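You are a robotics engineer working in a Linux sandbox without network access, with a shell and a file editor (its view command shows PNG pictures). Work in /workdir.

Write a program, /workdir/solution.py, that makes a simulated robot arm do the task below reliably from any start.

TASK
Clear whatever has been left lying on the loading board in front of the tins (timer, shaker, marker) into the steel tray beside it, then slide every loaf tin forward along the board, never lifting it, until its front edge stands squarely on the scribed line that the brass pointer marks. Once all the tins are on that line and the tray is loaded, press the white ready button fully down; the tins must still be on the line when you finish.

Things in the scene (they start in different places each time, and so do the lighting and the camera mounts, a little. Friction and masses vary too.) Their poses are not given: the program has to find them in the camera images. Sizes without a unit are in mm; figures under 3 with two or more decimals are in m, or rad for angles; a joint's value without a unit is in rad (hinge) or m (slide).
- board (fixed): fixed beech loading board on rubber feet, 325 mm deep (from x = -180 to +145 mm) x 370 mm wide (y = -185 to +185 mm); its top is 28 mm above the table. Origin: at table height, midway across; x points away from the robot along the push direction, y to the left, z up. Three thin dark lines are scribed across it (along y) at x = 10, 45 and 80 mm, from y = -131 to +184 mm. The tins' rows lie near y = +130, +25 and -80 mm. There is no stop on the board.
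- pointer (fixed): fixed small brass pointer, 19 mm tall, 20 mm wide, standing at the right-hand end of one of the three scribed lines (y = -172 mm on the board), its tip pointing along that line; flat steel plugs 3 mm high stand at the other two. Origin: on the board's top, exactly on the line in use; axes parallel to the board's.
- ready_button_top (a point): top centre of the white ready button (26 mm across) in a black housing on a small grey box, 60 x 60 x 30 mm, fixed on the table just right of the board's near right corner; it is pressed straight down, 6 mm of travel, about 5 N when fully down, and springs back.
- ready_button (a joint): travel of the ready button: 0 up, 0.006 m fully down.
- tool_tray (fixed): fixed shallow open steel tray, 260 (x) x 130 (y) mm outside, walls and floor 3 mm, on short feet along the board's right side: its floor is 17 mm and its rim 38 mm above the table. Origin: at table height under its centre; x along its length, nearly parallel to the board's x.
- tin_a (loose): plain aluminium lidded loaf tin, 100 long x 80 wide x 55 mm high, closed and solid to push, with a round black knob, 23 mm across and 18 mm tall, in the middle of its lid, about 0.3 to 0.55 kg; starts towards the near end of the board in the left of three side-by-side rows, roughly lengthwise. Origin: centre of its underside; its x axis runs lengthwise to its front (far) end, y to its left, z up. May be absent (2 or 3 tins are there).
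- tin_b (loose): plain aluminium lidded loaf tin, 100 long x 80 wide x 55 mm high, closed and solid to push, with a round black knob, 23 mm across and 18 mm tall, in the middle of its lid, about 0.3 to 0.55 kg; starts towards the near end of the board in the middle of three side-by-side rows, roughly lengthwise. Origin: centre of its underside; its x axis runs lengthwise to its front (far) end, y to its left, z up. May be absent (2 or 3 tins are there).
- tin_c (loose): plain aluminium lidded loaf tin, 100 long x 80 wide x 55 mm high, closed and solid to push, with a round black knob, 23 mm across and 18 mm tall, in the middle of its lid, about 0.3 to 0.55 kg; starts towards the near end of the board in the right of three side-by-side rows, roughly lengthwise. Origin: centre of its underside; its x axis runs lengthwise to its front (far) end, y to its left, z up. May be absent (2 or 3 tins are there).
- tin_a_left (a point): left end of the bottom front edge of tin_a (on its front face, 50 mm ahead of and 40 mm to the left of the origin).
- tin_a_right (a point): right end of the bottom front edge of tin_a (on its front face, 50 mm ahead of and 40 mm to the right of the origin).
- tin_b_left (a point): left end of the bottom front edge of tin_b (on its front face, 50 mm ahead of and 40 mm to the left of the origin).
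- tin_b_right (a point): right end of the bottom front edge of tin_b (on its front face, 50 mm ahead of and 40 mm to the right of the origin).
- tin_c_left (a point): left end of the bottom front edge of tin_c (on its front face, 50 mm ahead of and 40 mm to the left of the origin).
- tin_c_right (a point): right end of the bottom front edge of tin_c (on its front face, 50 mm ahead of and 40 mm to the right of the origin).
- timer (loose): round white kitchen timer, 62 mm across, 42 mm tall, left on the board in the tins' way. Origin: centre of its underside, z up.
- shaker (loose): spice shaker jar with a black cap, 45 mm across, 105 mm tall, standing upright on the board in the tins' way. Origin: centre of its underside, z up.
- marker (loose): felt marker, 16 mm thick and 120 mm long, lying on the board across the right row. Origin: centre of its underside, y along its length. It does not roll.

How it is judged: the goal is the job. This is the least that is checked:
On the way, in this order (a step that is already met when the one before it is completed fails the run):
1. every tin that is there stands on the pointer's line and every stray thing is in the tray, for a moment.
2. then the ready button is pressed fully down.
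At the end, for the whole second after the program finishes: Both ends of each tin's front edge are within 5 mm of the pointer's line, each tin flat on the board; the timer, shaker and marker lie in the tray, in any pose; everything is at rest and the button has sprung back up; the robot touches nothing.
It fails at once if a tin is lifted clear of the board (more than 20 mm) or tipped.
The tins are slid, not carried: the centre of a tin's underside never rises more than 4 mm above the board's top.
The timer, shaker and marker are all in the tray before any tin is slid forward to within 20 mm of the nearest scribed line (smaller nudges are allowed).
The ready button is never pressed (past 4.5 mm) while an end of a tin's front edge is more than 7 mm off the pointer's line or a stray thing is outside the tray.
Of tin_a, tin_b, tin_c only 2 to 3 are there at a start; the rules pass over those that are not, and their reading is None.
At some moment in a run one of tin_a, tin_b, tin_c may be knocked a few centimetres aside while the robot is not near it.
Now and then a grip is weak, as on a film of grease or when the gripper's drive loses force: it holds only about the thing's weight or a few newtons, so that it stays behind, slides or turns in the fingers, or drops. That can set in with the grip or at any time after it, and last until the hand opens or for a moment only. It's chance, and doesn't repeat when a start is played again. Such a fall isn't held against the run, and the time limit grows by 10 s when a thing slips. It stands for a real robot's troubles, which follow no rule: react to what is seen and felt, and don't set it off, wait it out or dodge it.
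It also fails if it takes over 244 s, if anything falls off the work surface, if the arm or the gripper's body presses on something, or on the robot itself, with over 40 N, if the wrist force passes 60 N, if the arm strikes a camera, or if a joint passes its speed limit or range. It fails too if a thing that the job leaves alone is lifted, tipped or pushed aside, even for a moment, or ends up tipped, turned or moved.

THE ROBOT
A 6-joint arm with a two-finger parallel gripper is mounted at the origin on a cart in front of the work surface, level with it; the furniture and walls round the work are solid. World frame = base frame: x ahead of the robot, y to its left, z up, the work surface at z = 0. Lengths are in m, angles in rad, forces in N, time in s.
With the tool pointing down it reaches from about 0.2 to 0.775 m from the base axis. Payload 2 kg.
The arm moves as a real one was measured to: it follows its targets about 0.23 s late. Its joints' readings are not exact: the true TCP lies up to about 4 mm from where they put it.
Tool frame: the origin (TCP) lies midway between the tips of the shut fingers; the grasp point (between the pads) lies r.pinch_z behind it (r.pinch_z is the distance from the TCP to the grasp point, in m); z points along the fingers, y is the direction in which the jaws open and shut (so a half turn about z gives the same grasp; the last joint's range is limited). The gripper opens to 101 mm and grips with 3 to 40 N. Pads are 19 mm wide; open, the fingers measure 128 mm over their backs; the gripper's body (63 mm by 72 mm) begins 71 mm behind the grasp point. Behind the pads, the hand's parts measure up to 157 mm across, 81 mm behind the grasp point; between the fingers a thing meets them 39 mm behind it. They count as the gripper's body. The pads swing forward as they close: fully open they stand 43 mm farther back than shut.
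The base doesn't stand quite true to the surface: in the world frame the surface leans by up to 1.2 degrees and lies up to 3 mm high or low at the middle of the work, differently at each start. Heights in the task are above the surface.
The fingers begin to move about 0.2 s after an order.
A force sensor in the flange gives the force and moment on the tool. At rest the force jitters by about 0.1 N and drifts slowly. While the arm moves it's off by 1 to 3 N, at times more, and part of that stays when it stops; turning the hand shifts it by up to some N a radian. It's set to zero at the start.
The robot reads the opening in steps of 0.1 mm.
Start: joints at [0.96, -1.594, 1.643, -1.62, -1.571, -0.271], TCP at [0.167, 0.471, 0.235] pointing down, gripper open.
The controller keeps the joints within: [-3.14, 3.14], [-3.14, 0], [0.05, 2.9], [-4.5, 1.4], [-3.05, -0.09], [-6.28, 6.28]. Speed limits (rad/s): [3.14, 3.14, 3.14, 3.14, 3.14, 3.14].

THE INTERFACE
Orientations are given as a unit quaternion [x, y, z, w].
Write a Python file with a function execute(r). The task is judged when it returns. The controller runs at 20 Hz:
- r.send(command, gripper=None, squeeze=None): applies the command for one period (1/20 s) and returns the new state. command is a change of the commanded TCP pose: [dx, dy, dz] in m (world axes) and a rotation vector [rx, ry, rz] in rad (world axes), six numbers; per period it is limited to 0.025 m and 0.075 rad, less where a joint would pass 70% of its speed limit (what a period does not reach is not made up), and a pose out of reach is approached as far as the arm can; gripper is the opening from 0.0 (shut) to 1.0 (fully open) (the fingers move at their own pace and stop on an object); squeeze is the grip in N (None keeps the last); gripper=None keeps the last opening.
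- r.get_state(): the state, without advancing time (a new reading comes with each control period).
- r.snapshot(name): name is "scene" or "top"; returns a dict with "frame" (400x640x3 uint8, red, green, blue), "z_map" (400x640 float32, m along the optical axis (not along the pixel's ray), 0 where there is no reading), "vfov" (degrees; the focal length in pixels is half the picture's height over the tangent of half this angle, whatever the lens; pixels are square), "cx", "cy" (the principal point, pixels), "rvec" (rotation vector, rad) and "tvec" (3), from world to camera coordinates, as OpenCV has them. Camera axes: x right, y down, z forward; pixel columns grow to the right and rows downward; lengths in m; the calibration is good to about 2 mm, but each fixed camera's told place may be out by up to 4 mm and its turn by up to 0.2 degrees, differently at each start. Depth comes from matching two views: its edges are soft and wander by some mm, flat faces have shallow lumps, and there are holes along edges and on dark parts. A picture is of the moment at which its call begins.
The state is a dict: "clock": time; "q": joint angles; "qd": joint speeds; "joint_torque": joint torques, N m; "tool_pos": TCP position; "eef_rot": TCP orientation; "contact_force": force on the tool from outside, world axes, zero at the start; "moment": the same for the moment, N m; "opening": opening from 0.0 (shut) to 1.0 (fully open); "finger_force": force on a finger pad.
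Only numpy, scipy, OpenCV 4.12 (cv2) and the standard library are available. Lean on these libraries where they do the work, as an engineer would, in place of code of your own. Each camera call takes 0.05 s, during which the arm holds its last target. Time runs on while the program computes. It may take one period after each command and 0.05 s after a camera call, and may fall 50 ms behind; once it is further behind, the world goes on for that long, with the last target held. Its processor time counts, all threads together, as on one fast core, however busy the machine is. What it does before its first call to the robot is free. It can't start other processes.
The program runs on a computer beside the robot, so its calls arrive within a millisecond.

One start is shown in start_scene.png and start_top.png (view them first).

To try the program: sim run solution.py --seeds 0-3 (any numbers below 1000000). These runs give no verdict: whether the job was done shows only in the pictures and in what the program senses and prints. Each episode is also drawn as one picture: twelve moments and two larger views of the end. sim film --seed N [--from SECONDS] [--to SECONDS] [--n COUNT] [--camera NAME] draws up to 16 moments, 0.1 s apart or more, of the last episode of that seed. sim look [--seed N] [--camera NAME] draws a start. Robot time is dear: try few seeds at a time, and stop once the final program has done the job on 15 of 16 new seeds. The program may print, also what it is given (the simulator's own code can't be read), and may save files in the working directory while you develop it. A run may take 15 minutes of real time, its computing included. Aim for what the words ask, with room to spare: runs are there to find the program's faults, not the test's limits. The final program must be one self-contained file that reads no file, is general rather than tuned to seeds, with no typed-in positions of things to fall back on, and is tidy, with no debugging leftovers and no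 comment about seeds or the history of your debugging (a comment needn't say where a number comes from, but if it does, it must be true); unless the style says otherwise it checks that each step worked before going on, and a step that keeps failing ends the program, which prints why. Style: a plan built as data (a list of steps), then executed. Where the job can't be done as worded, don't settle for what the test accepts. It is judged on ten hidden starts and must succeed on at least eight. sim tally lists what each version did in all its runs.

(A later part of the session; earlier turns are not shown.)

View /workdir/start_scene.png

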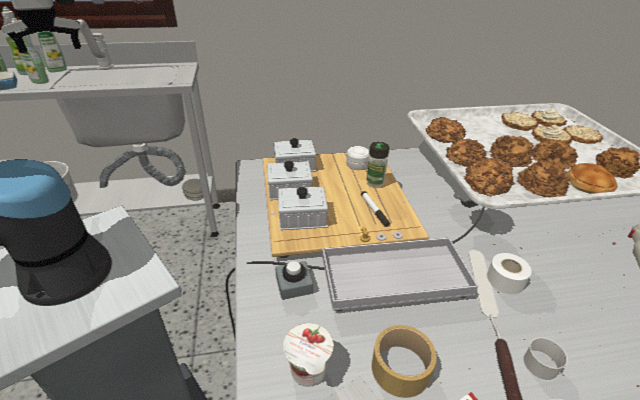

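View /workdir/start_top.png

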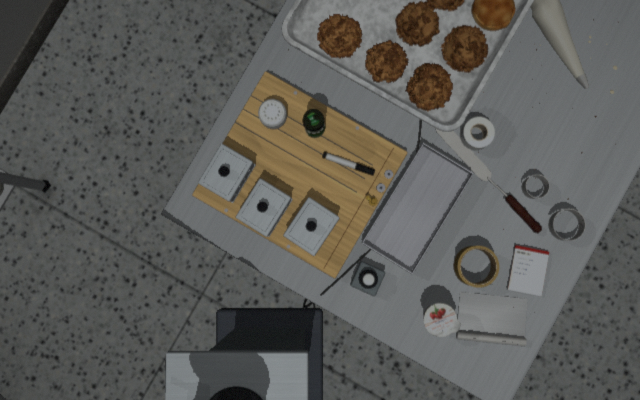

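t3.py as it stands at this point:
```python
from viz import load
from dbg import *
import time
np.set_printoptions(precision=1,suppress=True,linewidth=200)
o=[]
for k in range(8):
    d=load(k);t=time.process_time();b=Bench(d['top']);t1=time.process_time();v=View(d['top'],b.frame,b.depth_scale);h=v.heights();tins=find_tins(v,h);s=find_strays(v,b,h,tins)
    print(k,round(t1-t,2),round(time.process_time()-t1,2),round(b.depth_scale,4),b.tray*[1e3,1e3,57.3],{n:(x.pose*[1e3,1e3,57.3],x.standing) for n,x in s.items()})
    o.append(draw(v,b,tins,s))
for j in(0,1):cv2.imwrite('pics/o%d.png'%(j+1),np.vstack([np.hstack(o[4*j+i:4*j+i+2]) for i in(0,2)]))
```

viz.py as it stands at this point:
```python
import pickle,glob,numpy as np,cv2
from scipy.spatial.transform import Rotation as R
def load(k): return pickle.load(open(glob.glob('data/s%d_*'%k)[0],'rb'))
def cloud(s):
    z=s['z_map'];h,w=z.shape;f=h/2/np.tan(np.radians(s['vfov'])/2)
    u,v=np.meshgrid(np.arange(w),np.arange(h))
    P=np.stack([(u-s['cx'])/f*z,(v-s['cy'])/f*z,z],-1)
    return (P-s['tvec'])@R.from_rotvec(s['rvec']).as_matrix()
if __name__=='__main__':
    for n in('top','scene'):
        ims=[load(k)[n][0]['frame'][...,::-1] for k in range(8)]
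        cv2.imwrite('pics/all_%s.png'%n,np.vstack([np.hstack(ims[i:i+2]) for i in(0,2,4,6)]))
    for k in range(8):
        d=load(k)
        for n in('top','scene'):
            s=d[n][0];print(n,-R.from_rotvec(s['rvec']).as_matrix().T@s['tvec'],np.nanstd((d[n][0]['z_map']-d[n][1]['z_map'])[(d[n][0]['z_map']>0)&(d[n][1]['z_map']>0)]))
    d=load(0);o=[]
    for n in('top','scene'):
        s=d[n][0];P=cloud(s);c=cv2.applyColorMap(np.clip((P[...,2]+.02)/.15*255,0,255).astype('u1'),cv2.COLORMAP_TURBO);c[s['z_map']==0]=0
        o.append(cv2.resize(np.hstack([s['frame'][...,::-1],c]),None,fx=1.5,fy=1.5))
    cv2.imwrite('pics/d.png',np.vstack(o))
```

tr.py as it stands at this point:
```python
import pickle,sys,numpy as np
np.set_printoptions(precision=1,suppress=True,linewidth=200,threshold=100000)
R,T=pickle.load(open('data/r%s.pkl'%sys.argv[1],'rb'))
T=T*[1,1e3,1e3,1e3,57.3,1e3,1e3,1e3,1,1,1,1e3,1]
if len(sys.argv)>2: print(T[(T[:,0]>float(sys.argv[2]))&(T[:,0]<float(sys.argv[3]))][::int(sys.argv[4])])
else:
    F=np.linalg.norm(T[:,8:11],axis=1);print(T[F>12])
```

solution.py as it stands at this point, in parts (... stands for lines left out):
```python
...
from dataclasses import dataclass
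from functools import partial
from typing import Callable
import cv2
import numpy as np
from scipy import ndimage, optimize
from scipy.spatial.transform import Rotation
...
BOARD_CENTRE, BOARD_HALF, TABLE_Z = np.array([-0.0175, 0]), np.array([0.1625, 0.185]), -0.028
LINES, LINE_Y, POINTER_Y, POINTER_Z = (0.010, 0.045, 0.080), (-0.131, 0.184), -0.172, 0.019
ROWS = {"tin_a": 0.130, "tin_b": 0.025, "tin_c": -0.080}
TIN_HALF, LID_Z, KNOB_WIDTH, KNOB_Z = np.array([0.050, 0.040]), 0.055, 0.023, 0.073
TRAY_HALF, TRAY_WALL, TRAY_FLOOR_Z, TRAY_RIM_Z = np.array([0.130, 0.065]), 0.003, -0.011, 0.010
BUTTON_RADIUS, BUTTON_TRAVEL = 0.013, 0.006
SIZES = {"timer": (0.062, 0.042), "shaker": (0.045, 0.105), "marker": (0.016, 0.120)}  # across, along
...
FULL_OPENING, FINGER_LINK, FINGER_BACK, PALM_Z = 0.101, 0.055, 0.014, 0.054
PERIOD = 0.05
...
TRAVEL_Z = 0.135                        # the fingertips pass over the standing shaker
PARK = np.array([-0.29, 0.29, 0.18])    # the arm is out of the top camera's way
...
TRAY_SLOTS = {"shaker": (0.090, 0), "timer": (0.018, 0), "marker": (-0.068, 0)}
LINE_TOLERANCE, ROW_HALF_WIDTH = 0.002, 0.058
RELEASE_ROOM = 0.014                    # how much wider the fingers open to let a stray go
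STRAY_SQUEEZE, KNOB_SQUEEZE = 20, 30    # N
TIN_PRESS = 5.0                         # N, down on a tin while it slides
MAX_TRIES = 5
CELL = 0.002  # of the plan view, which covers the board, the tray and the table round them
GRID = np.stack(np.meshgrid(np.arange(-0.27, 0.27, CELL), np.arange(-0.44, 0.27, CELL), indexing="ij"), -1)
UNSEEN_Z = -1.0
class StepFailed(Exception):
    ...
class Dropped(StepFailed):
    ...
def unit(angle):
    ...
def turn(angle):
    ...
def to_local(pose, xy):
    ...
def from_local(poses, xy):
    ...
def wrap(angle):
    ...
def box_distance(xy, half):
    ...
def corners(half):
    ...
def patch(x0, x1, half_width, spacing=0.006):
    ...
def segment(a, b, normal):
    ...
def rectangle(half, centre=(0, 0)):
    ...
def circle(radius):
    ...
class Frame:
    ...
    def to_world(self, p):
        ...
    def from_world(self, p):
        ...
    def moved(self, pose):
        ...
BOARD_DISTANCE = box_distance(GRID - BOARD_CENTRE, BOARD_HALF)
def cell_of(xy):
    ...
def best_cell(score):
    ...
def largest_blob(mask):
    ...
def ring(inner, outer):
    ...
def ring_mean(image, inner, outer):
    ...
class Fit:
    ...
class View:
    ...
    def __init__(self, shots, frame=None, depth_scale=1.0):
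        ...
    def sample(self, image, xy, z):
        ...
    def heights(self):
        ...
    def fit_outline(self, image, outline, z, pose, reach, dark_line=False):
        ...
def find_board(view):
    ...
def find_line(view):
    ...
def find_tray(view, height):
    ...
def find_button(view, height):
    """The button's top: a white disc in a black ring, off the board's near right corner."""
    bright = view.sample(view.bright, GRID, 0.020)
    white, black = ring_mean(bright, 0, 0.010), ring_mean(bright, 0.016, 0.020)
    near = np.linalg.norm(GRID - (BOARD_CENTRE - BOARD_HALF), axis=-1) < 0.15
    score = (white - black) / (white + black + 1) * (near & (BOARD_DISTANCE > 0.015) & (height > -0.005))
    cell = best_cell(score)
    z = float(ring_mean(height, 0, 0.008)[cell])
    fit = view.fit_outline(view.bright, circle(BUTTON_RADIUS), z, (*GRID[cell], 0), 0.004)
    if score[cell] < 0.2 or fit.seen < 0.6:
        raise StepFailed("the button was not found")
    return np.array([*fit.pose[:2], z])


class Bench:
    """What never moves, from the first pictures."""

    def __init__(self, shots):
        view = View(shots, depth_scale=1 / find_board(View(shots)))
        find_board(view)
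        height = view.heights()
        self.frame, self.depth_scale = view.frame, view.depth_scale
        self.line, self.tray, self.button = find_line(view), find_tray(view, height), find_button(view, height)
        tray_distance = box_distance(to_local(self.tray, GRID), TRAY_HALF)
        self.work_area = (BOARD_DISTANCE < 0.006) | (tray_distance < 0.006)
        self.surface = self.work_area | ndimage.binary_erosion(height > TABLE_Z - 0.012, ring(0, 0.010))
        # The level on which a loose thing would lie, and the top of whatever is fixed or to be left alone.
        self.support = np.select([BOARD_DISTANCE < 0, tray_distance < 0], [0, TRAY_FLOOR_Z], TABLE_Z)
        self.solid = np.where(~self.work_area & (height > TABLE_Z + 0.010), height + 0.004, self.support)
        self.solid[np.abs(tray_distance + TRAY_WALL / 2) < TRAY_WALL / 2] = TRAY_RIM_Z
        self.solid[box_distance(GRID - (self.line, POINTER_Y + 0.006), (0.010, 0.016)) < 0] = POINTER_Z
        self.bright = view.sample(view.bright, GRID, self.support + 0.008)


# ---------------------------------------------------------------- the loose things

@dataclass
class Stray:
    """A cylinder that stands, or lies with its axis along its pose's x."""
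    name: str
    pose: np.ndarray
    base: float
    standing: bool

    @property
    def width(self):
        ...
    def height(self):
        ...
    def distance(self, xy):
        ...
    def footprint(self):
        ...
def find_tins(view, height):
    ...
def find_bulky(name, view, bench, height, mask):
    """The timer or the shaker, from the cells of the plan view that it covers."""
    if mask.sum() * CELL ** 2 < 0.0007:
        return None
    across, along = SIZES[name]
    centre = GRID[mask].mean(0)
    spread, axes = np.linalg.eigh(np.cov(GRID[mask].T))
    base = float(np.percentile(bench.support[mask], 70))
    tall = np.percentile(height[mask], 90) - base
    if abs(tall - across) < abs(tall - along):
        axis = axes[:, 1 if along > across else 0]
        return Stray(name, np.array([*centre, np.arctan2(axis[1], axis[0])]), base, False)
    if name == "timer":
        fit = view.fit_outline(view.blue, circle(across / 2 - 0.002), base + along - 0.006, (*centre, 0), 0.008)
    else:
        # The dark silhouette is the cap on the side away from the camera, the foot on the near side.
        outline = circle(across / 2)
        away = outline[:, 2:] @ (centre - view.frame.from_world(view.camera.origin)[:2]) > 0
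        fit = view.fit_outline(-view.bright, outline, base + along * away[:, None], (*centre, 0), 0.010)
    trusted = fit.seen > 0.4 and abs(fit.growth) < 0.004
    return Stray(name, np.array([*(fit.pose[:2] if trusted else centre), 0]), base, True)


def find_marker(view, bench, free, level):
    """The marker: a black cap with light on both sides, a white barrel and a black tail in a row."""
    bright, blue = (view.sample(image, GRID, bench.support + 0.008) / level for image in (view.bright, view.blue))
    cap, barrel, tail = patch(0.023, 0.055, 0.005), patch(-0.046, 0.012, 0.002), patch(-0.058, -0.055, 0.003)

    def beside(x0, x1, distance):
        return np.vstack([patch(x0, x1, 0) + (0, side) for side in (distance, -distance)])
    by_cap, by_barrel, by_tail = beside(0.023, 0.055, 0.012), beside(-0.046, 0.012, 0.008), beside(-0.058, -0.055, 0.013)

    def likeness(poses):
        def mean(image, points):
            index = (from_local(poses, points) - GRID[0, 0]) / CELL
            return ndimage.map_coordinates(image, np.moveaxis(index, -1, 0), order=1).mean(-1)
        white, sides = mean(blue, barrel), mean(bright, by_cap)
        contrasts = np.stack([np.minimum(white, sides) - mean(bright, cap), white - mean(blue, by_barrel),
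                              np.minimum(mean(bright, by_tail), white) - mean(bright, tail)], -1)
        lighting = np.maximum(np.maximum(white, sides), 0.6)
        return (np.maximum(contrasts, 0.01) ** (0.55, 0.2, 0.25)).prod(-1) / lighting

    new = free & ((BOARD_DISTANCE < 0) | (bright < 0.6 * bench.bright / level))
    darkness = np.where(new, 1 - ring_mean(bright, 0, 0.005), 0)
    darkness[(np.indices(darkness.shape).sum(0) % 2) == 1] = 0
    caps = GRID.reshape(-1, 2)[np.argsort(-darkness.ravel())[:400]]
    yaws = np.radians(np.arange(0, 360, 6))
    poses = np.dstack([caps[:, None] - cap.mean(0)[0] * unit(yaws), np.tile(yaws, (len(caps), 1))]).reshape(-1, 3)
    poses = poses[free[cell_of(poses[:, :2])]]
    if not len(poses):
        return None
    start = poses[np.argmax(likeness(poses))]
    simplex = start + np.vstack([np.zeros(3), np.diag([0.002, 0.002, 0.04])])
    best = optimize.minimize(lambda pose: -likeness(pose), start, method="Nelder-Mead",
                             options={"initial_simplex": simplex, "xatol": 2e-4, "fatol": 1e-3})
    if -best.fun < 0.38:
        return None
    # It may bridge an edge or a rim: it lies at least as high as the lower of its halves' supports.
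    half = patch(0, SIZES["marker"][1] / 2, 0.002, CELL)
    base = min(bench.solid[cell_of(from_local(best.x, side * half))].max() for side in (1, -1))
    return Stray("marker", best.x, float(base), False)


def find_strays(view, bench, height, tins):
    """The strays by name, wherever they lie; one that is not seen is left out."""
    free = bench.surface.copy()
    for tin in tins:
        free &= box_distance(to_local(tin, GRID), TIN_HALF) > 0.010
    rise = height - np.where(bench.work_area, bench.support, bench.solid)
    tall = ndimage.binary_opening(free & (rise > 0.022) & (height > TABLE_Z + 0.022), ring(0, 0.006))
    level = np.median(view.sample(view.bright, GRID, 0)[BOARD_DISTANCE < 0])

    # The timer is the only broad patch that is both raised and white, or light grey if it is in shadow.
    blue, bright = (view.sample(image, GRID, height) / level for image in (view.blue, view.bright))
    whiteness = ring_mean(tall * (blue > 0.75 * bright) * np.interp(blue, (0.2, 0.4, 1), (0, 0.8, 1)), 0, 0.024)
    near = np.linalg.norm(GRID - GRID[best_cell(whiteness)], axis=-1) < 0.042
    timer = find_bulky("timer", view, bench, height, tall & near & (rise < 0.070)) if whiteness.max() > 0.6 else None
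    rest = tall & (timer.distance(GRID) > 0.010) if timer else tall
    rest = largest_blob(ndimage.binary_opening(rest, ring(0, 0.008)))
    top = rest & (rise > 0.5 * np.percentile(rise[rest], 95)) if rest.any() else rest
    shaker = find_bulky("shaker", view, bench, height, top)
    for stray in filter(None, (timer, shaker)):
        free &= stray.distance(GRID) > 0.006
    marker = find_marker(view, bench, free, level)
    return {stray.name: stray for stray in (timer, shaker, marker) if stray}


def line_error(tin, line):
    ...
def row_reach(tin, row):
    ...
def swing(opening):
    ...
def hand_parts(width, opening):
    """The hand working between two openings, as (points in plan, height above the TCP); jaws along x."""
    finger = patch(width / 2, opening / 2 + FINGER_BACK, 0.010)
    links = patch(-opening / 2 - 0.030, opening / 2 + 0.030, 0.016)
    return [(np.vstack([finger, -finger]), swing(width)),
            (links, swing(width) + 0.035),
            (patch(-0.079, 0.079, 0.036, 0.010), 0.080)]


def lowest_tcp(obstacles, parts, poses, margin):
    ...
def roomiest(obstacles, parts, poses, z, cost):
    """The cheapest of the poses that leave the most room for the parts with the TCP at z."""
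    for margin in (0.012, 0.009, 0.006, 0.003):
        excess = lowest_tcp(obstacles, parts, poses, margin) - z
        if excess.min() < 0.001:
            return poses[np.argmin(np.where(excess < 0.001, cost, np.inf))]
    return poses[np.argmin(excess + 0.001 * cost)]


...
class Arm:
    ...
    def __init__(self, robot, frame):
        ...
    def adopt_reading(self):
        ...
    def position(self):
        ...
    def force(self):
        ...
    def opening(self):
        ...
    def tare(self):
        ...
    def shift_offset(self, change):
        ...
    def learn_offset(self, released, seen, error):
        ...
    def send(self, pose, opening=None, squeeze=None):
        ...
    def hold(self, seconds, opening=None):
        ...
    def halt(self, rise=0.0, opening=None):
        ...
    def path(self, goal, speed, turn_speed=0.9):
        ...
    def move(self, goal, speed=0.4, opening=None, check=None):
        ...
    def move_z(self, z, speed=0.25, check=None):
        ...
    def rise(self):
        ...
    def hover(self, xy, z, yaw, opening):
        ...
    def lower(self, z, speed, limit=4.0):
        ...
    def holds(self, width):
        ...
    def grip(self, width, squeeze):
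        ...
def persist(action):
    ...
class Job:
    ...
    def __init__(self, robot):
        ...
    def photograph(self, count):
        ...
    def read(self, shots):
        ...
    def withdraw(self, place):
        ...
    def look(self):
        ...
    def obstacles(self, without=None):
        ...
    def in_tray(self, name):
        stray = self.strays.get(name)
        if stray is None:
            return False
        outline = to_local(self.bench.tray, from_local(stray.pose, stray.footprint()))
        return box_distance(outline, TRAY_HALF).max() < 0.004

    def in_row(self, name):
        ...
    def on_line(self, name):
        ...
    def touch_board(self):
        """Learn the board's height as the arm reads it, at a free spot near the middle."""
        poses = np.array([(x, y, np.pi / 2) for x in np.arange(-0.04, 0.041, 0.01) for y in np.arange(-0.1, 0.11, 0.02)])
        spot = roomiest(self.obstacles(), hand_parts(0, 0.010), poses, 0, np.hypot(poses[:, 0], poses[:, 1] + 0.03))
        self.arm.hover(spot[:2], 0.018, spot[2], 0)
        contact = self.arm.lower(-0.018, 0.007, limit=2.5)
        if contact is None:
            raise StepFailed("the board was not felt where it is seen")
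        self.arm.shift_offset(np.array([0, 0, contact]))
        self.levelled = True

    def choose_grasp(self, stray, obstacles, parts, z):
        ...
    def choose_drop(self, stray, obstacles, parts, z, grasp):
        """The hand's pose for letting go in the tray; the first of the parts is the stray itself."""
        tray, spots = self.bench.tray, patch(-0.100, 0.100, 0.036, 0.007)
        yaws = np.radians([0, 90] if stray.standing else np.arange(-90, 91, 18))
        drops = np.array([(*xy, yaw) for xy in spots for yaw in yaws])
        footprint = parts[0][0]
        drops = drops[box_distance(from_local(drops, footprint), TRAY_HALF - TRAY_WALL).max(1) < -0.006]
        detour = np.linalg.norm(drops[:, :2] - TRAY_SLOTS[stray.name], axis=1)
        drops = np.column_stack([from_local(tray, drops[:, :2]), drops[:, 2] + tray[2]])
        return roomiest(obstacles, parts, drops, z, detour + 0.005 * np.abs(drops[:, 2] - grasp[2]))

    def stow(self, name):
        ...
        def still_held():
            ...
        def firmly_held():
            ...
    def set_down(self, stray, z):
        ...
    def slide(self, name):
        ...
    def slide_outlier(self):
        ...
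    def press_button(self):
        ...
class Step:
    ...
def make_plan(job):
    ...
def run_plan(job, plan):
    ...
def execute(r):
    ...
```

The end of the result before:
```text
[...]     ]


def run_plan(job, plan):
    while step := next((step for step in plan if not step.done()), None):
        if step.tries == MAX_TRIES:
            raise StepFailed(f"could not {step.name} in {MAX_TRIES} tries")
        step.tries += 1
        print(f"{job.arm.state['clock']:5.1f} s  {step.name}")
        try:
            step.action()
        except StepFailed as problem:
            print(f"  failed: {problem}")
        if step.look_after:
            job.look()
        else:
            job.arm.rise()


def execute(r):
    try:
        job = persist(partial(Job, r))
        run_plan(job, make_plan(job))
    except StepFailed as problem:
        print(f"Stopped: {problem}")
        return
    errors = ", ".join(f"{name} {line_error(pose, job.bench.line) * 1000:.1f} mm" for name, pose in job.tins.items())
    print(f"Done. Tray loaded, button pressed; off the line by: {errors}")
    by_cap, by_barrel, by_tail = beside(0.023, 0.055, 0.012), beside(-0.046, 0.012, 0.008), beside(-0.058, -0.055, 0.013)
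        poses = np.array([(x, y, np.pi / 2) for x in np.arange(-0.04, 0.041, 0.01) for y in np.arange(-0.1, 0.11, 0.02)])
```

```bash
cd /workdir; cat > t7.py <<'E'
import pickle,glob,numpy as np
src=open('solution.py').read()
src=src.replace("        axis = axes[","        L.append((name,round(tall*1e3)))\n        axis = axes[")
L=[];exec(src)
for f in ('178839','185893','200794','195897'):
    R,_=pickle.load(open('data/r%s.pkl'%f,'rb'));b=Bench(R[0]);print(f)
    for z in R[1:8]:
        v=View(z,b.frame,b.depth_scale);h=v.heights();s=find_strays(v,b,h,find_tins(v,h))
        if L: print('  ',L,[(n,round(1e3*box_distance(to_local(b.tray,from_local(x.pose,x.footprint())),TRAY_HALF).max()),round(x.base*1e3)) for n,x in s.items()])
        L.clear()
E
python3 t7.py
```

```text
178839
   [('shaker', 48)] [('timer', 363, 0), ('shaker', 310, 0), ('marker', -13, -11)]
   [('shaker', 43)] [('timer', 365, 0), ('shaker', -15, -11), ('marker', -13, -11)]
   [('shaker', 43)] [('timer', 86, 0), ('shaker', -16, -11), ('marker', -13, -11)]
   [('shaker', 44)] [('timer', -11, -11), ('shaker', -15, -11), ('marker', -13, -11)]
   [('shaker', 43)] [('timer', -11, -11), ('shaker', -16, -11), ('marker', -13, -11)]
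   [('shaker', 43)] [('timer', -11, -11), ('shaker', -16, -11), ('marker', -13, -11)]
185893
   [('shaker', 45)] [('timer', -17, -11), ('shaker', 150, 0), ('marker', -24, -11)]
   [('shaker', 53)] [('timer', -17, -11), ('shaker', -4, -11)]
   [('shaker', 54)] [('timer', -17, -11), ('shaker', -3, -11)]
200794
   [('shaker', 45)] [('timer', 238, 0), ('shaker', -4, -11), ('marker', 174, 0)]
   [('timer', 60), ('shaker', 45)] [('timer', -3, -11), ('shaker', -5, -11), ('marker', 174, 0)]
   [('timer', 60), ('shaker', 44)] [('timer', 1, -11), ('shaker', -6, -11), ('marker', -16, -11)]
   [('timer', 61), ('shaker', 45)] [('timer', -1, -11), ('shaker', -3, -11), ('marker', -16, -11)]
   [('timer', 60), ('shaker', 44)] [('timer', -4, -11), ('shaker', -6, -11), ('marker', -16, -11)]
   [('timer', 59), ('shaker', 45)] [('timer', -5, -11), ('shaker', -6, -11), ('marker', -16, -11)]
   [('timer', 61), ('shaker', 44)] [('timer', -3, -11), ('shaker', -7, -11), ('marker', -16, -11)]
195897
   [('shaker', 43)] [('timer', 345, 0), ('shaker', 105, 0), ('marker', 212, 0)]
   [('shaker', 42)] [('timer', 345, 0), ('shaker', -27, -11), ('marker', 212, 0)]
   [('shaker', 42)] [('timer', 62, 0), ('shaker', -26, -11), ('marker', 215, 0)]
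   [('shaker', 42)] [('timer', -27, -11), ('shaker', -28, -11), ('marker', 215, 0)]
   [('shaker', 41)] [('timer', -27, -11), ('shaker', -28, -11), ('marker', 100, 0)]
   [('shaker', 41)] [('timer', -27, -11), ('shaker', -27, -11), ('marker', -26, -11)]
   [('shaker', 42)] [('timer', -27, -11), ('shaker', -27, -11), ('marker', -26, -11)]
```

```bash
cd /workdir; python3 - <<'E'
s=open('solution.py').read()
def rep(a,b):
    global s
    assert s.count(a)==1,a
    s=s.replace(a,b)
rep("    standing: bool\n","    standing: bool\n    propped: bool = False   # one end rests on something higher\n")
rep("""        return Stray(name, np.array([*centre, np.arctan2(axis[1], axis[0])]), base, False)
""","""        pose = np.array([*centre, np.arctan2(axis[1], axis[0])])
        return Stray(name, pose, base, False, propped=tall > across + 0.008)
""")
rep("""        return box_distance(outline, TRAY_HALF).max() < 0.004
""","""        # Propped up near a wall, it may be resting on the rim.
        return box_distance(outline, TRAY_HALF).max() < (-0.010 if stray.propped else 0.004)
""")
rep("""    by_cap, by_barrel, by_tail = beside(0.023, 0.055, 0.012), beside(-0.046, 0.012, 0.008), beside(-0.058, -0.055, 0.013)
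""","""
    by_cap, by_barrel = beside(0.023, 0.055, 0.012), beside(-0.046, 0.012, 0.008)
    by_tail = beside(-0.058, -0.055, 0.013)
""")
rep("""        poses = np.array([(x, y, np.pi / 2) for x in np.arange(-0.04, 0.041, 0.01) for y in np.arange(-0.1, 0.11, 0.02)])
""","""        poses = np.array([(*xy, np.pi / 2) for xy in patch(-0.04, 0.04, 0.10, 0.010)])
""")
rep("mm\")\n\n\n\n# ---","mm\")\n\n\n# ---")
rep("""    # The timer is the only""","""    # The timer is the only""")
open('solution.py','w').write(s)
E
sed -n '1,/^# -* geometry/p;/^# -* the loose things/,/^# -* room for the hand/p' solution.py; python3 t3.py | cut -c1-20; md5sum solution.py; time sim run solution.py --seeds 100-103
```

```text
"""Clear the loading board, slide the loaf tins to the pointer's line, press the ready button.

Everything is measured and planned in the board's frame (x forward, y left, z = 0 on the board's
top). The top camera gives the tins' poses and the scribed lines in the same picture, so its
calibration error cancels. The offset between camera and arm is learnt on the way: its height by
touching the board, the rest from where things are seen after the hand has let go of them.

The plan is a list of steps, each with a test. After every action the robot looks again and takes
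the first step whose test fails, which also repairs drops, slips and knocks.
"""
from dataclasses import dataclass
from functools import partial
from typing import Callable

import cv2
import numpy as np
from scipy import ndimage, optimize
from scipy.spatial.transform import Rotation

cv2.setNumThreads(1)

# The things, in m; heights are relative to the board's top.
BOARD_CENTRE, BOARD_HALF, TABLE_Z = np.array([-0.0175, 0]), np.array([0.1625, 0.185]), -0.028
LINES, LINE_Y, POINTER_Y, POINTER_Z = (0.010, 0.045, 0.080), (-0.131, 0.184), -0.172, 0.019
ROWS = {"tin_a": 0.130, "tin_b": 0.025, "tin_c": -0.080}
TIN_HALF, LID_Z, KNOB_WIDTH, KNOB_Z = np.array([0.050, 0.040]), 0.055, 0.023, 0.073
TRAY_HALF, TRAY_WALL, TRAY_FLOOR_Z, TRAY_RIM_Z = np.array([0.130, 0.065]), 0.003, -0.011, 0.010
BUTTON_RADIUS, BUTTON_TRAVEL = 0.013, 0.006
SIZES = {"timer": (0.062, 0.042), "shaker": (0.045, 0.105), "marker": (0.016, 0.120)}  # across, along

# The hand.
FULL_OPENING, FINGER_LINK, FINGER_BACK, PALM_Z = 0.101, 0.055, 0.014, 0.054
PERIOD = 0.05

# Choices.
TRAVEL_Z = 0.135                        # the fingertips pass over the standing shaker
PARK = np.array([-0.29, 0.29, 0.18])    # the arm is out of the top camera's way
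# Preferred places in the tray's frame, in the order of loading: the most awkward thing first.
TRAY_SLOTS = {"shaker": (0.090, 0), "timer": (0.018, 0), "marker": (-0.068, 0)}
LINE_TOLERANCE, ROW_HALF_WIDTH = 0.002, 0.058
RELEASE_ROOM = 0.014                    # how much wider the fingers open to let a stray go
STRAY_SQUEEZE, KNOB_SQUEEZE = 20, 30    # N
TIN_PRESS = 5.0                         # N, down on a tin while it slides
MAX_TRIES = 5

CELL = 0.002  # of the plan view, which covers the board, the tray and the table round them
GRID = np.stack(np.meshgrid(np.arange(-0.27, 0.27, CELL), np.arange(-0.44, 0.27, CELL), indexing="ij"), -1)
UNSEEN_Z = -1.0


class StepFailed(Exception):
    """Something was not found, or an action did not have the effect it should have."""


class Dropped(StepFailed):
    """What was being carried is no longer in the hand."""


# ---------------------------------------------------------------- geometry
# ---------------------------------------------------------------- the loose things

@dataclass
class Stray:
    """A cylinder that stands, or lies with its axis along its pose's x."""
    name: str
    pose: np.ndarray
    base: float
    standing: bool
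    propped: bool = False   # one end rests on something higher

    @property
    def width(self):
        return SIZES[self.name][0]

    @property
    def height(self):
        return SIZES[self.name][1 if self.standing else 0]

    def distance(self, xy):
        local = to_local(self.pose, xy)
        if self.standing:
            return np.linalg.norm(local, axis=-1) - self.width / 2
        return box_distance(local, np.array(SIZES[self.name][::-1]) / 2)

    def footprint(self):
        """Points that fill its plan, in its own frame."""
        if self.standing:
            return np.vstack([circle(share * self.width / 2)[:, :2] for share in (0.2, 0.6, 1)])
        return patch(-SIZES[self.name][1] / 2, SIZES[self.name][1] / 2, self.width / 2)


def find_tins(view, height):
    """Poses of the tins, left to right: a dark knob on a light lid, then the lid's outline."""
    blue = view.sample(view.blue, GRID, KNOB_Z - 0.004)
    lid, knob = ring_mean(blue, 0.020, 0.032), ring_mean(blue, 0, 0.009)
    level = ring_mean(np.abs(height - LID_Z) < 0.012, 0.018, 0.032)
    score = (lid - knob) / (lid + knob + 1) * ((level > 0.7) & (BOARD_DISTANCE < 0.01))
    outline = rectangle(TIN_HALF)
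    tins = []
    while score.max() > 0.22:
        centre = GRID[best_cell(score)]
        score[np.linalg.norm(GRID - centre, axis=-1) < 0.06] = 0
        poses = np.array([(*centre, yaw) for yaw in np.radians(np.arange(-90, 90, 2))])
        inside, outside = (view.sample(view.blue, from_local(poses, outline[:, :2] + d * outline[:, 2:]), LID_Z)
                           for d in (-0.003, 0.003))
        fit = view.fit_outline(view.blue, outline, LID_Z, poses[np.argmax((inside - outside).mean(1))], 0.005)
        if fit.seen > 0.5:
            tins.append(fit.pose)
    return sorted(tins, key=lambda pose: -pose[1])


def find_bulky(name, view, bench, height, mask):
    """The timer or the shaker, from the cells of the plan view that it covers."""
    if mask.sum() * CELL ** 2 < 0.0007:
        return None
    across, along = SIZES[name]
    centre = GRID[mask].mean(0)
    spread, axes = np.linalg.eigh(np.cov(GRID[mask].T))
    base = float(np.percentile(bench.support[mask], 70))
    tall = np.percentile(height[mask], 90) - base
    if abs(tall - across) < abs(tall - along):
        axis = axes[:, 1 if along > across else 0]
        pose = np.array([*centre, np.arctan2(axis[1], axis[0])])
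        return Stray(name, pose, base, False, propped=tall > across + 0.008)
    if name == "timer":
        fit = view.fit_outline(view.blue, circle(across / 2 - 0.002), base + along - 0.006, (*centre, 0), 0.008)
    else:
        # The dark silhouette is the cap on the side away from the camera, the foot on the near side.
        outline = circle(across / 2)
        away = outline[:, 2:] @ (centre - view.frame.from_world(view.camera.origin)[:2]) > 0
        fit = view.fit_outline(-view.bright, outline, base + along * away[:, None], (*centre, 0), 0.010)
    trusted = fit.seen > 0.4 and abs(fit.growth) < 0.004
    return Stray(name, np.array([*(fit.pose[:2] if trusted else centre), 0]), base, True)


def find_marker(view, bench, free, level):
    """The marker: a black cap with light on both sides, a white barrel and a black tail in a row."""
    bright, blue = (view.sample(image, GRID, bench.support + 0.008) / level for image in (view.bright, view.blue))
    cap, barrel, tail = patch(0.023, 0.055, 0.005), patch(-0.046, 0.012, 0.002), patch(-0.058, -0.055, 0.003)

    def beside(x0, x1, distance):
        return np.vstack([patch(x0, x1, 0) + (0, side) for side in (distance, -distance)])

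    by_cap, by_barrel = beside(0.023, 0.055, 0.012), beside(-0.046, 0.012, 0.008)
    by_tail = beside(-0.058, -0.055, 0.013)

    def likeness(poses):
        def mean(image, points):
            index = (from_local(poses, points) - GRID[0, 0]) / CELL
            return ndimage.map_coordinates(image, np.moveaxis(index, -1, 0), order=1).mean(-1)
        white, sides = mean(blue, barrel), mean(bright, by_cap)
        contrasts = np.stack([np.minimum(white, sides) - mean(bright, cap), white - mean(blue, by_barrel),
                              np.minimum(mean(bright, by_tail), white) - mean(bright, tail)], -1)
        lighting = np.maximum(np.maximum(white, sides), 0.6)
        return (np.maximum(contrasts, 0.01) ** (0.55, 0.2, 0.25)).prod(-1) / lighting

    new = free & ((BOARD_DISTANCE < 0) | (bright < 0.6 * bench.bright / level))
    darkness = np.where(new, 1 - ring_mean(bright, 0, 0.005), 0)
    darkness[(np.indices(darkness.shape).sum(0) % 2) == 1] = 0
    caps = GRID.reshape(-1, 2)[np.argsort(-darkness.ravel())[:400]]
    yaws = np.radians(np.arange(0, 360, 6))
    poses = np.dstack([caps[:, None] - cap.mean(0)[0] * unit(yaws), np.tile(yaws, (len(caps), 1))]).reshape(-1, 3)
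    poses = poses[free[cell_of(poses[:, :2])]]
    if not len(poses):
        return None
    start = poses[np.argmax(likeness(poses))]
    simplex = start + np.vstack([np.zeros(3), np.diag([0.002, 0.002, 0.04])])
    best = optimize.minimize(lambda pose: -likeness(pose), start, method="Nelder-Mead",
                             options={"initial_simplex": simplex, "xatol": 2e-4, "fatol": 1e-3})
    if -best.fun < 0.38:
        return None
    # It may bridge an edge or a rim: it lies at least as high as the lower of its halves' supports.
    half = patch(0, SIZES["marker"][1] / 2, 0.002, CELL)
    base = min(bench.solid[cell_of(from_local(best.x, side * half))].max() for side in (1, -1))
    return Stray("marker", best.x, float(base), False)


def find_strays(view, bench, height, tins):
    """The strays by name, wherever they lie; one that is not seen is left out."""
    free = bench.surface.copy()
    for tin in tins:
        free &= box_distance(to_local(tin, GRID), TIN_HALF) > 0.010
    rise = height - np.where(bench.work_area, bench.support, bench.solid)
    tall = ndimage.binary_opening(free & (rise > 0.022) & (height > TABLE_Z + 0.022), ring(0, 0.006))
    level = np.median(view.sample(view.bright, GRID, 0)[BOARD_DISTANCE < 0])

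    # The timer is the only broad patch that is both raised and white, or light grey if it is in shadow.
    blue, bright = (view.sample(image, GRID, height) / level for image in (view.blue, view.bright))
    whiteness = ring_mean(tall * (blue > 0.75 * bright) * np.interp(blue, (0.2, 0.4, 1), (0, 0.8, 1)), 0, 0.024)
    near = np.linalg.norm(GRID - GRID[best_cell(whiteness)], axis=-1) < 0.042
    timer = find_bulky("timer", view, bench, height, tall & near & (rise < 0.070)) if whiteness.max() > 0.6 else None
    rest = tall & (timer.distance(GRID) > 0.010) if timer else tall
    rest = largest_blob(ndimage.binary_opening(rest, ring(0, 0.008)))
    top = rest & (rise > 0.5 * np.percentile(rise[rest], 95)) if rest.any() else rest
    shaker = find_bulky("shaker", view, bench, height, top)
    for stray in filter(None, (timer, shaker)):
        free &= stray.distance(GRID) > 0.006
    marker = find_marker(view, bench, free, level)
    return {stray.name: stray for stray in (timer, shaker, marker) if stray}


def line_error(tin, line):
    """How far the worse end of a tin's front edge is from the line."""
    return np.abs(from_local(tin, corners(TIN_HALF)[:2])[:, 0] - line).max()


def row_reach(tin, row):
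    """How far a tin reaches sideways from the middle of its row."""
    return np.abs(from_local(tin, corners(TIN_HALF))[:, 1] - row).max()


# ---------------------------------------------------------------- room for the hand
0 0.93 1.33 1.0001 [
1 0.92 1.23 1.0036 [
2 0.67 1.22 0.999 [ 
3 0.9 1.21 0.9987 [ 
4 0.88 1.17 0.9944 [
5 0.77 1.04 0.9954 [
6 0.53 0.92 1.0049 [
7 0.66 1.21 0.9999 [
038666560c75f9f2c2e6c835aff53503  solution.py
seed 100: ran (112.71 s, 1.26 s of it while the program computed)
  peaks (forces smoothed over 0.04 s; joint_speed as a share of its limit): {'wrist_N': 22.92, 'joint_speed': 0.52}
  printed:
      0.4 s  feel the board's height
      8.4 s  put the shaker in the tray
     28.0 s  put the timer in the tray
     47.5 s  put the marker in the tray
     66.7 s  get the tins into their rows
     79.0 s  slide tin_a to the line
     89.1 s  slide tin_b to the line
    100.2 s  press the ready button
    Done. Tray loaded, button pressed; off the line by: tin_a 0.2 mm, tin_b 0.1 mm, tin_c 0.4 mm
seed 101: ran (113.63 s, 1.28 s of it while the program computed)
  peaks (forces smoothed over 0.04 s; joint_speed as a share of its limit): {'wrist_N': 19.88, 'joint_speed': 0.54}
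  printed:
      0.4 s  feel the board's height
      8.6 s  put the shaker in the tray
     29.5 s  put the timer in the tray
     47.8 s  put the marker in the tray
     62.1 s  get the tins into their rows
     77.2 s  slide tin_b to the line
     88.8 s  slide tin_c to the line
    101.1 s  press the ready button
    Done. Tray loaded, button pressed; off the line by: tin_a 0.3 mm, tin_b 0.1 mm, tin_c 0.0 mm
seed 102: ran (117.58 s, 1.23 s of it while the program computed)
  peaks (forces smoothed over 0.04 s; joint_speed as a share of its limit): {'wrist_N': 17.33, 'joint_speed': 0.55}
  printed:
      0.4 s  feel the board's height
      9.0 s  put the shaker in the tray
     29.9 s  put the timer in the tray
     48.3 s  put the marker in the tray
     70.7 s  get the tins into their rows
     82.8 s  slide tin_a to the line
     93.4 s  slide tin_c to the line
    105.3 s  press the ready button
    Done. Tray loaded, button pressed; off the line by: tin_a 0.3 mm, tin_b 0.2 mm, tin_c 0.6 mm
seed 103: ran (105.42 s, 1.17 s of it while the program computed)
  peaks (forces smoothed over 0.04 s; joint_speed as a share of its limit): {'wrist_N': 17.55, 'joint_speed': 0.57}
  printed:
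      0.4 s  feel the board's height
      8.3 s  put the shaker in the tray
     27.8 s  put the timer in the tray
     46.9 s  put the marker in the tray
     61.3 s  get the tins into their rows
     73.3 s  slide tin_a to the line
     83.0 s  slide tin_c to the line
     93.4 s  press the ready button
    Done. Tray loaded, button pressed; off the line by: tin_a 0.5 mm, tin_b 0.5 mm, tin_c 0.2 mm
seed 100 drawn, picture: /workdir/pics/film_20_100.png
seed 101 drawn, picture: /workdir/pics/film_20_101.png
seed 102 drawn, picture: /workdir/pics/film_20_102.png
seed 103 drawn, picture: /workdir/pics/film_20_103.png
4 run

real	6m47.412s
user	0m0.103s
sys	0m0.031s
```

```bash
cd /workdir; cat > ends.py <<'E'
import sys,glob,cv2,numpy as np
o=[]
for s in sys.argv[1:]:
    im=cv2.imread(sorted(glob.glob('pics/film_*_%s.png'%s))[-1])[675:]
    im=np.hstack([im[60:370,130:500],im[130:440,780:1130]]);im=cv2.resize(im,None,fx=1.35,fy=1.35,interpolation=cv2.INTER_CUBIC);cv2.putText(im,s,(5,25),0,.8,(0,255,255),2);o.append(im)
cv2.imwrite('pics/ends.png',np.vstack([np.hstack(o[i:i+2]) for i in range(0,len(o),2)]))
E
python3 ends.py 100 101 102 103
```

View /workdir/pics/ends.png

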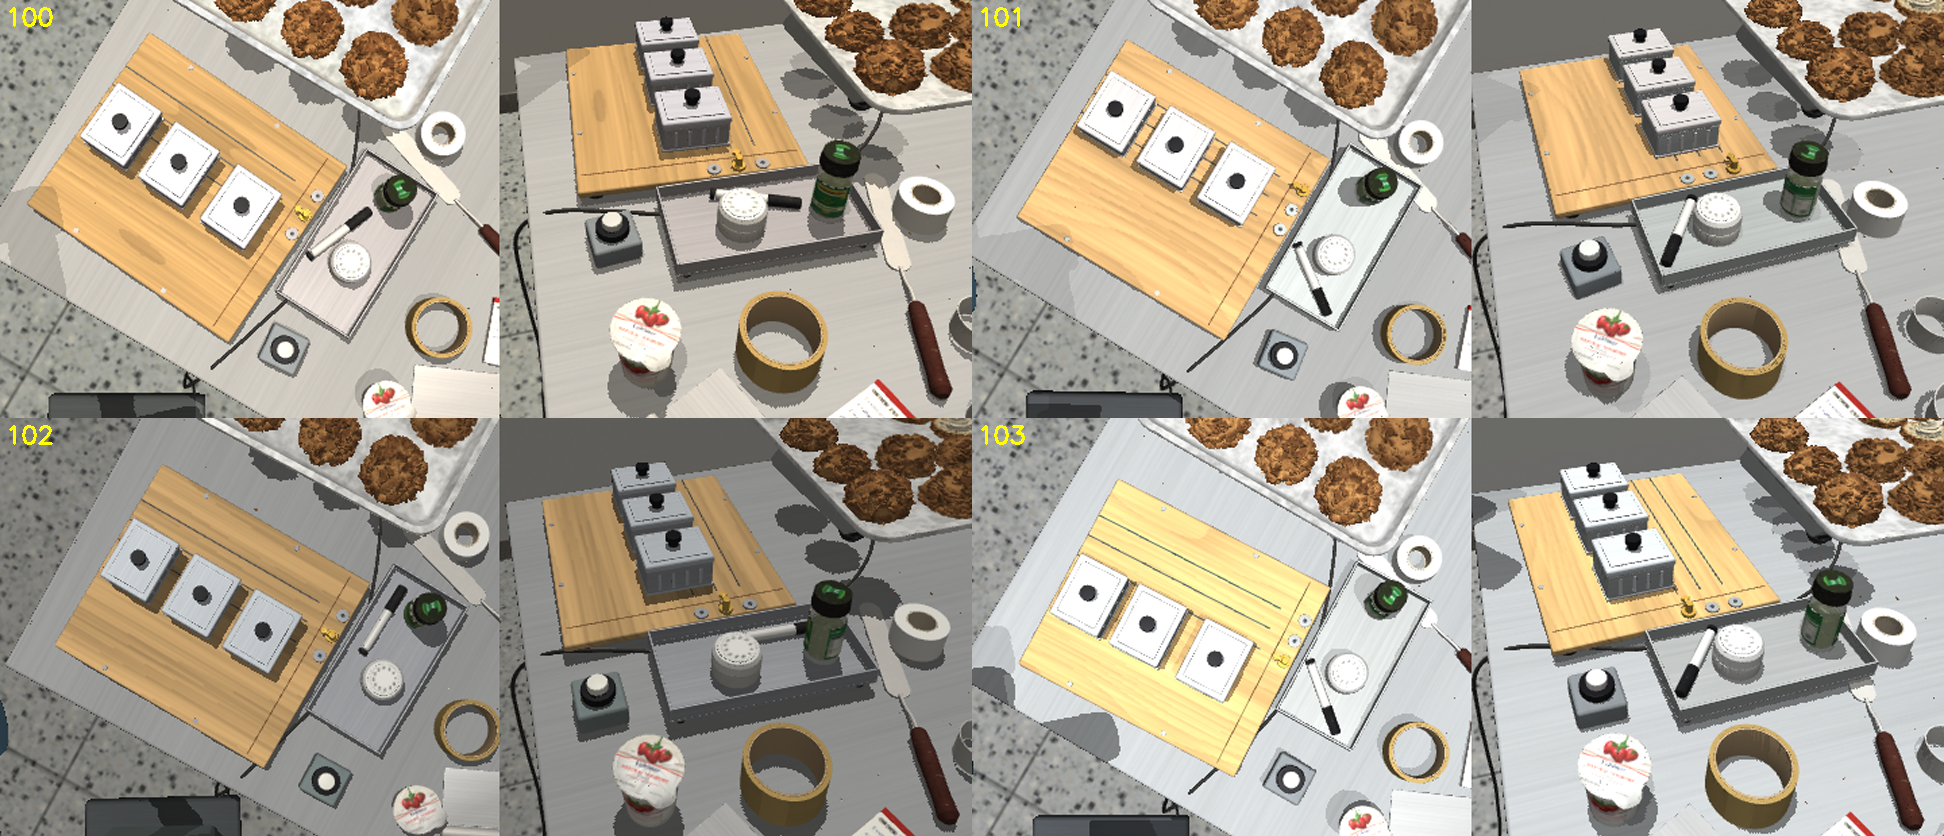

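```bash
cd /workdir; cat > t8.py <<'E'
from viz import load
from solution import *
import solution
np.set_printoptions(precision=0,suppress=True,linewidth=200)
for k in range(8):
    d=load(k);j=Job.__new__(Job);j.bench=Bench(d['top']);j.strays={};v=View(d['top'],j.bench.frame,j.bench.depth_scale)
    j.tins=dict(zip('abc',find_tins(v,v.heights())));j.read(d['top']);o=[]
    for n in TRAY_SLOTS:
        s=j.strays[n];ob=j.obstacles(n);op=min(s.width+.028,.091);z=s.base+max(.0025,s.height-PALM_Z+.012)
        g=j.choose_grasp(s,ob,hand_parts(s.width,op),z);hang=z-s.base
        ld=[(to_local(g,from_local(s.pose,s.footprint())),-hang),*hand_parts(s.width,s.width+RELEASE_ROOM)]
        dr=j.choose_drop(s,ob,ld,TRAY_FLOOR_Z+hang,g)
        m=max([m for m in range(0,20,2) if lowest_tcp(ob,ld,dr,m/1e3+1e-4)-TRAY_FLOOR_Z-hang<.001]+[-1])
        way=np.linspace(g,dr,60);cz=max(lowest_tcp(ob,ld,way[8:],.008).max(),lowest_tcp(ob,ld,way[1:8],.002).max())+.012
        j.strays[n]=Stray(n,np.array([*dr[:2],dr[2]+np.pi/2]),TRAY_FLOOR_Z,s.standing)
        o+=[n[0],np.append(to_local(j.bench.tray,dr[:2])*1e3,dr[2]*57.3),'m%d z%d'%(m,cz*1e3)]
    print(*o)
E
python3 t8.py; echo; python3 - <<'E'
s=open('solution.py').read()
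s=s.replace("patch(-0.100, 0.100, 0.036, 0.007)","patch(-0.096, 0.096, 0.036, 0.0061)").replace("for margin in (0.012, 0.009, 0.006, 0.003):","for margin in (0.011, 0.009, 0.007, 0.003):").replace("RELEASE_ROOM = 0.014 ","RELEASE_ROOM = 0.012 ")
s=s.replace('''    finger = patch(width / 2, opening / 2 + FINGER_BACK, 0.010)
''','''    shut, wide = (patch(gap / 2, gap / 2 + FINGER_BACK, 0.010) for gap in (width, opening))
''').replace('''    return [(np.vstack([finger, -finger]), swing(width)),
''','''    return [(np.vstack([shut, -shut]), swing(width)),
            (np.vstack([wide, -wide]), swing((width + opening) / 2)),
''')
s=s.replace("(0.011, 0.009, 0.007, 0.003)","(0.009, 0.007, 0.003)").replace('"shaker": (0.090, 0), "timer": (0.018, 0), "marker": (-0.068, 0)','"shaker": (0.090, 0), "timer": (0.024, 0), "marker": (-0.066, 0)')
open('solution.py','w').write(s)
E
python3 t8.py
```

```text
s [86. -3. -1.] m12 z91 t [-31.  -3.  -1.] m14 z33 m [45. 36. 89.] m-1 z69
s [86. -3. -2.] m18 z117 t [-31.  -3.  -2.] m14 z33 m [45. 36. 88.] m-1 z69
s [93. -3. -1.] m12 z91 t [-24.  -3.  -1.] m14 z33 m [ 52.  36. -91.] m-1 z69
s [86. -3. -2.] m18 z117 t [-31.  -3.  -2.] m14 z33 m [ 45.  36. -92.] m-1 z69
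s [86. -3.  0.] m18 z91 t [-31.  -3.   0.] m14 z33 m [ 45.  36. -90.] m-1 z69
s [86. -3.  1.] m18 z117 t [-31.  -3.   1.] m14 z33 m [45. 36. 91.] m-1 z69
s [86. -3.  0.] m18 z91 t [-31.  -3.   0.] m14 z33 m [ 3. 29. 72.] m-1 z108
s [86. -3. -1.] m16 z94 t [-31.  -3.  -1.] m16 z33 m [45. 36. 89.] m-1 z69

s [90. -6. -1.] m10 z91 t [18.  0. 89.] m10 z30 m [-66.  -0.  35.] m8 z45
s [90.  0. -2.] m14 z117 t [18. -0. 88.] m10 z33 m [-66.  -6.  52.] m8 z45
s [90. -0. -1.] m14 z91 t [18. -0. 89.] m10 z33 m [-66.   0. -55.] m8 z33
s [90. -0. -2.] m14 z117 t [18. -0. 88.] m10 z33 m [-66.   0.  34.] m8 z45
s [90. -0.  0.] m14 z91 t [18. -0. 90.] m10 z33 m [-66.  -0. -36.] m8 z33
s [90. -0.  1.] m14 z117 t [18. -0. 91.] m10 z30 m [-66.  -0.  37.] m8 z45
s [90. -0.  0.] m14 z91 t [18. -0. 90.] m10 z33 m [-66.   0.  36.] m8 z45
s [90. -0. -1.] m12 z94 t [24. -0. 89.] m8 z33 m [-66.  -0.  35.] m8 z45
```

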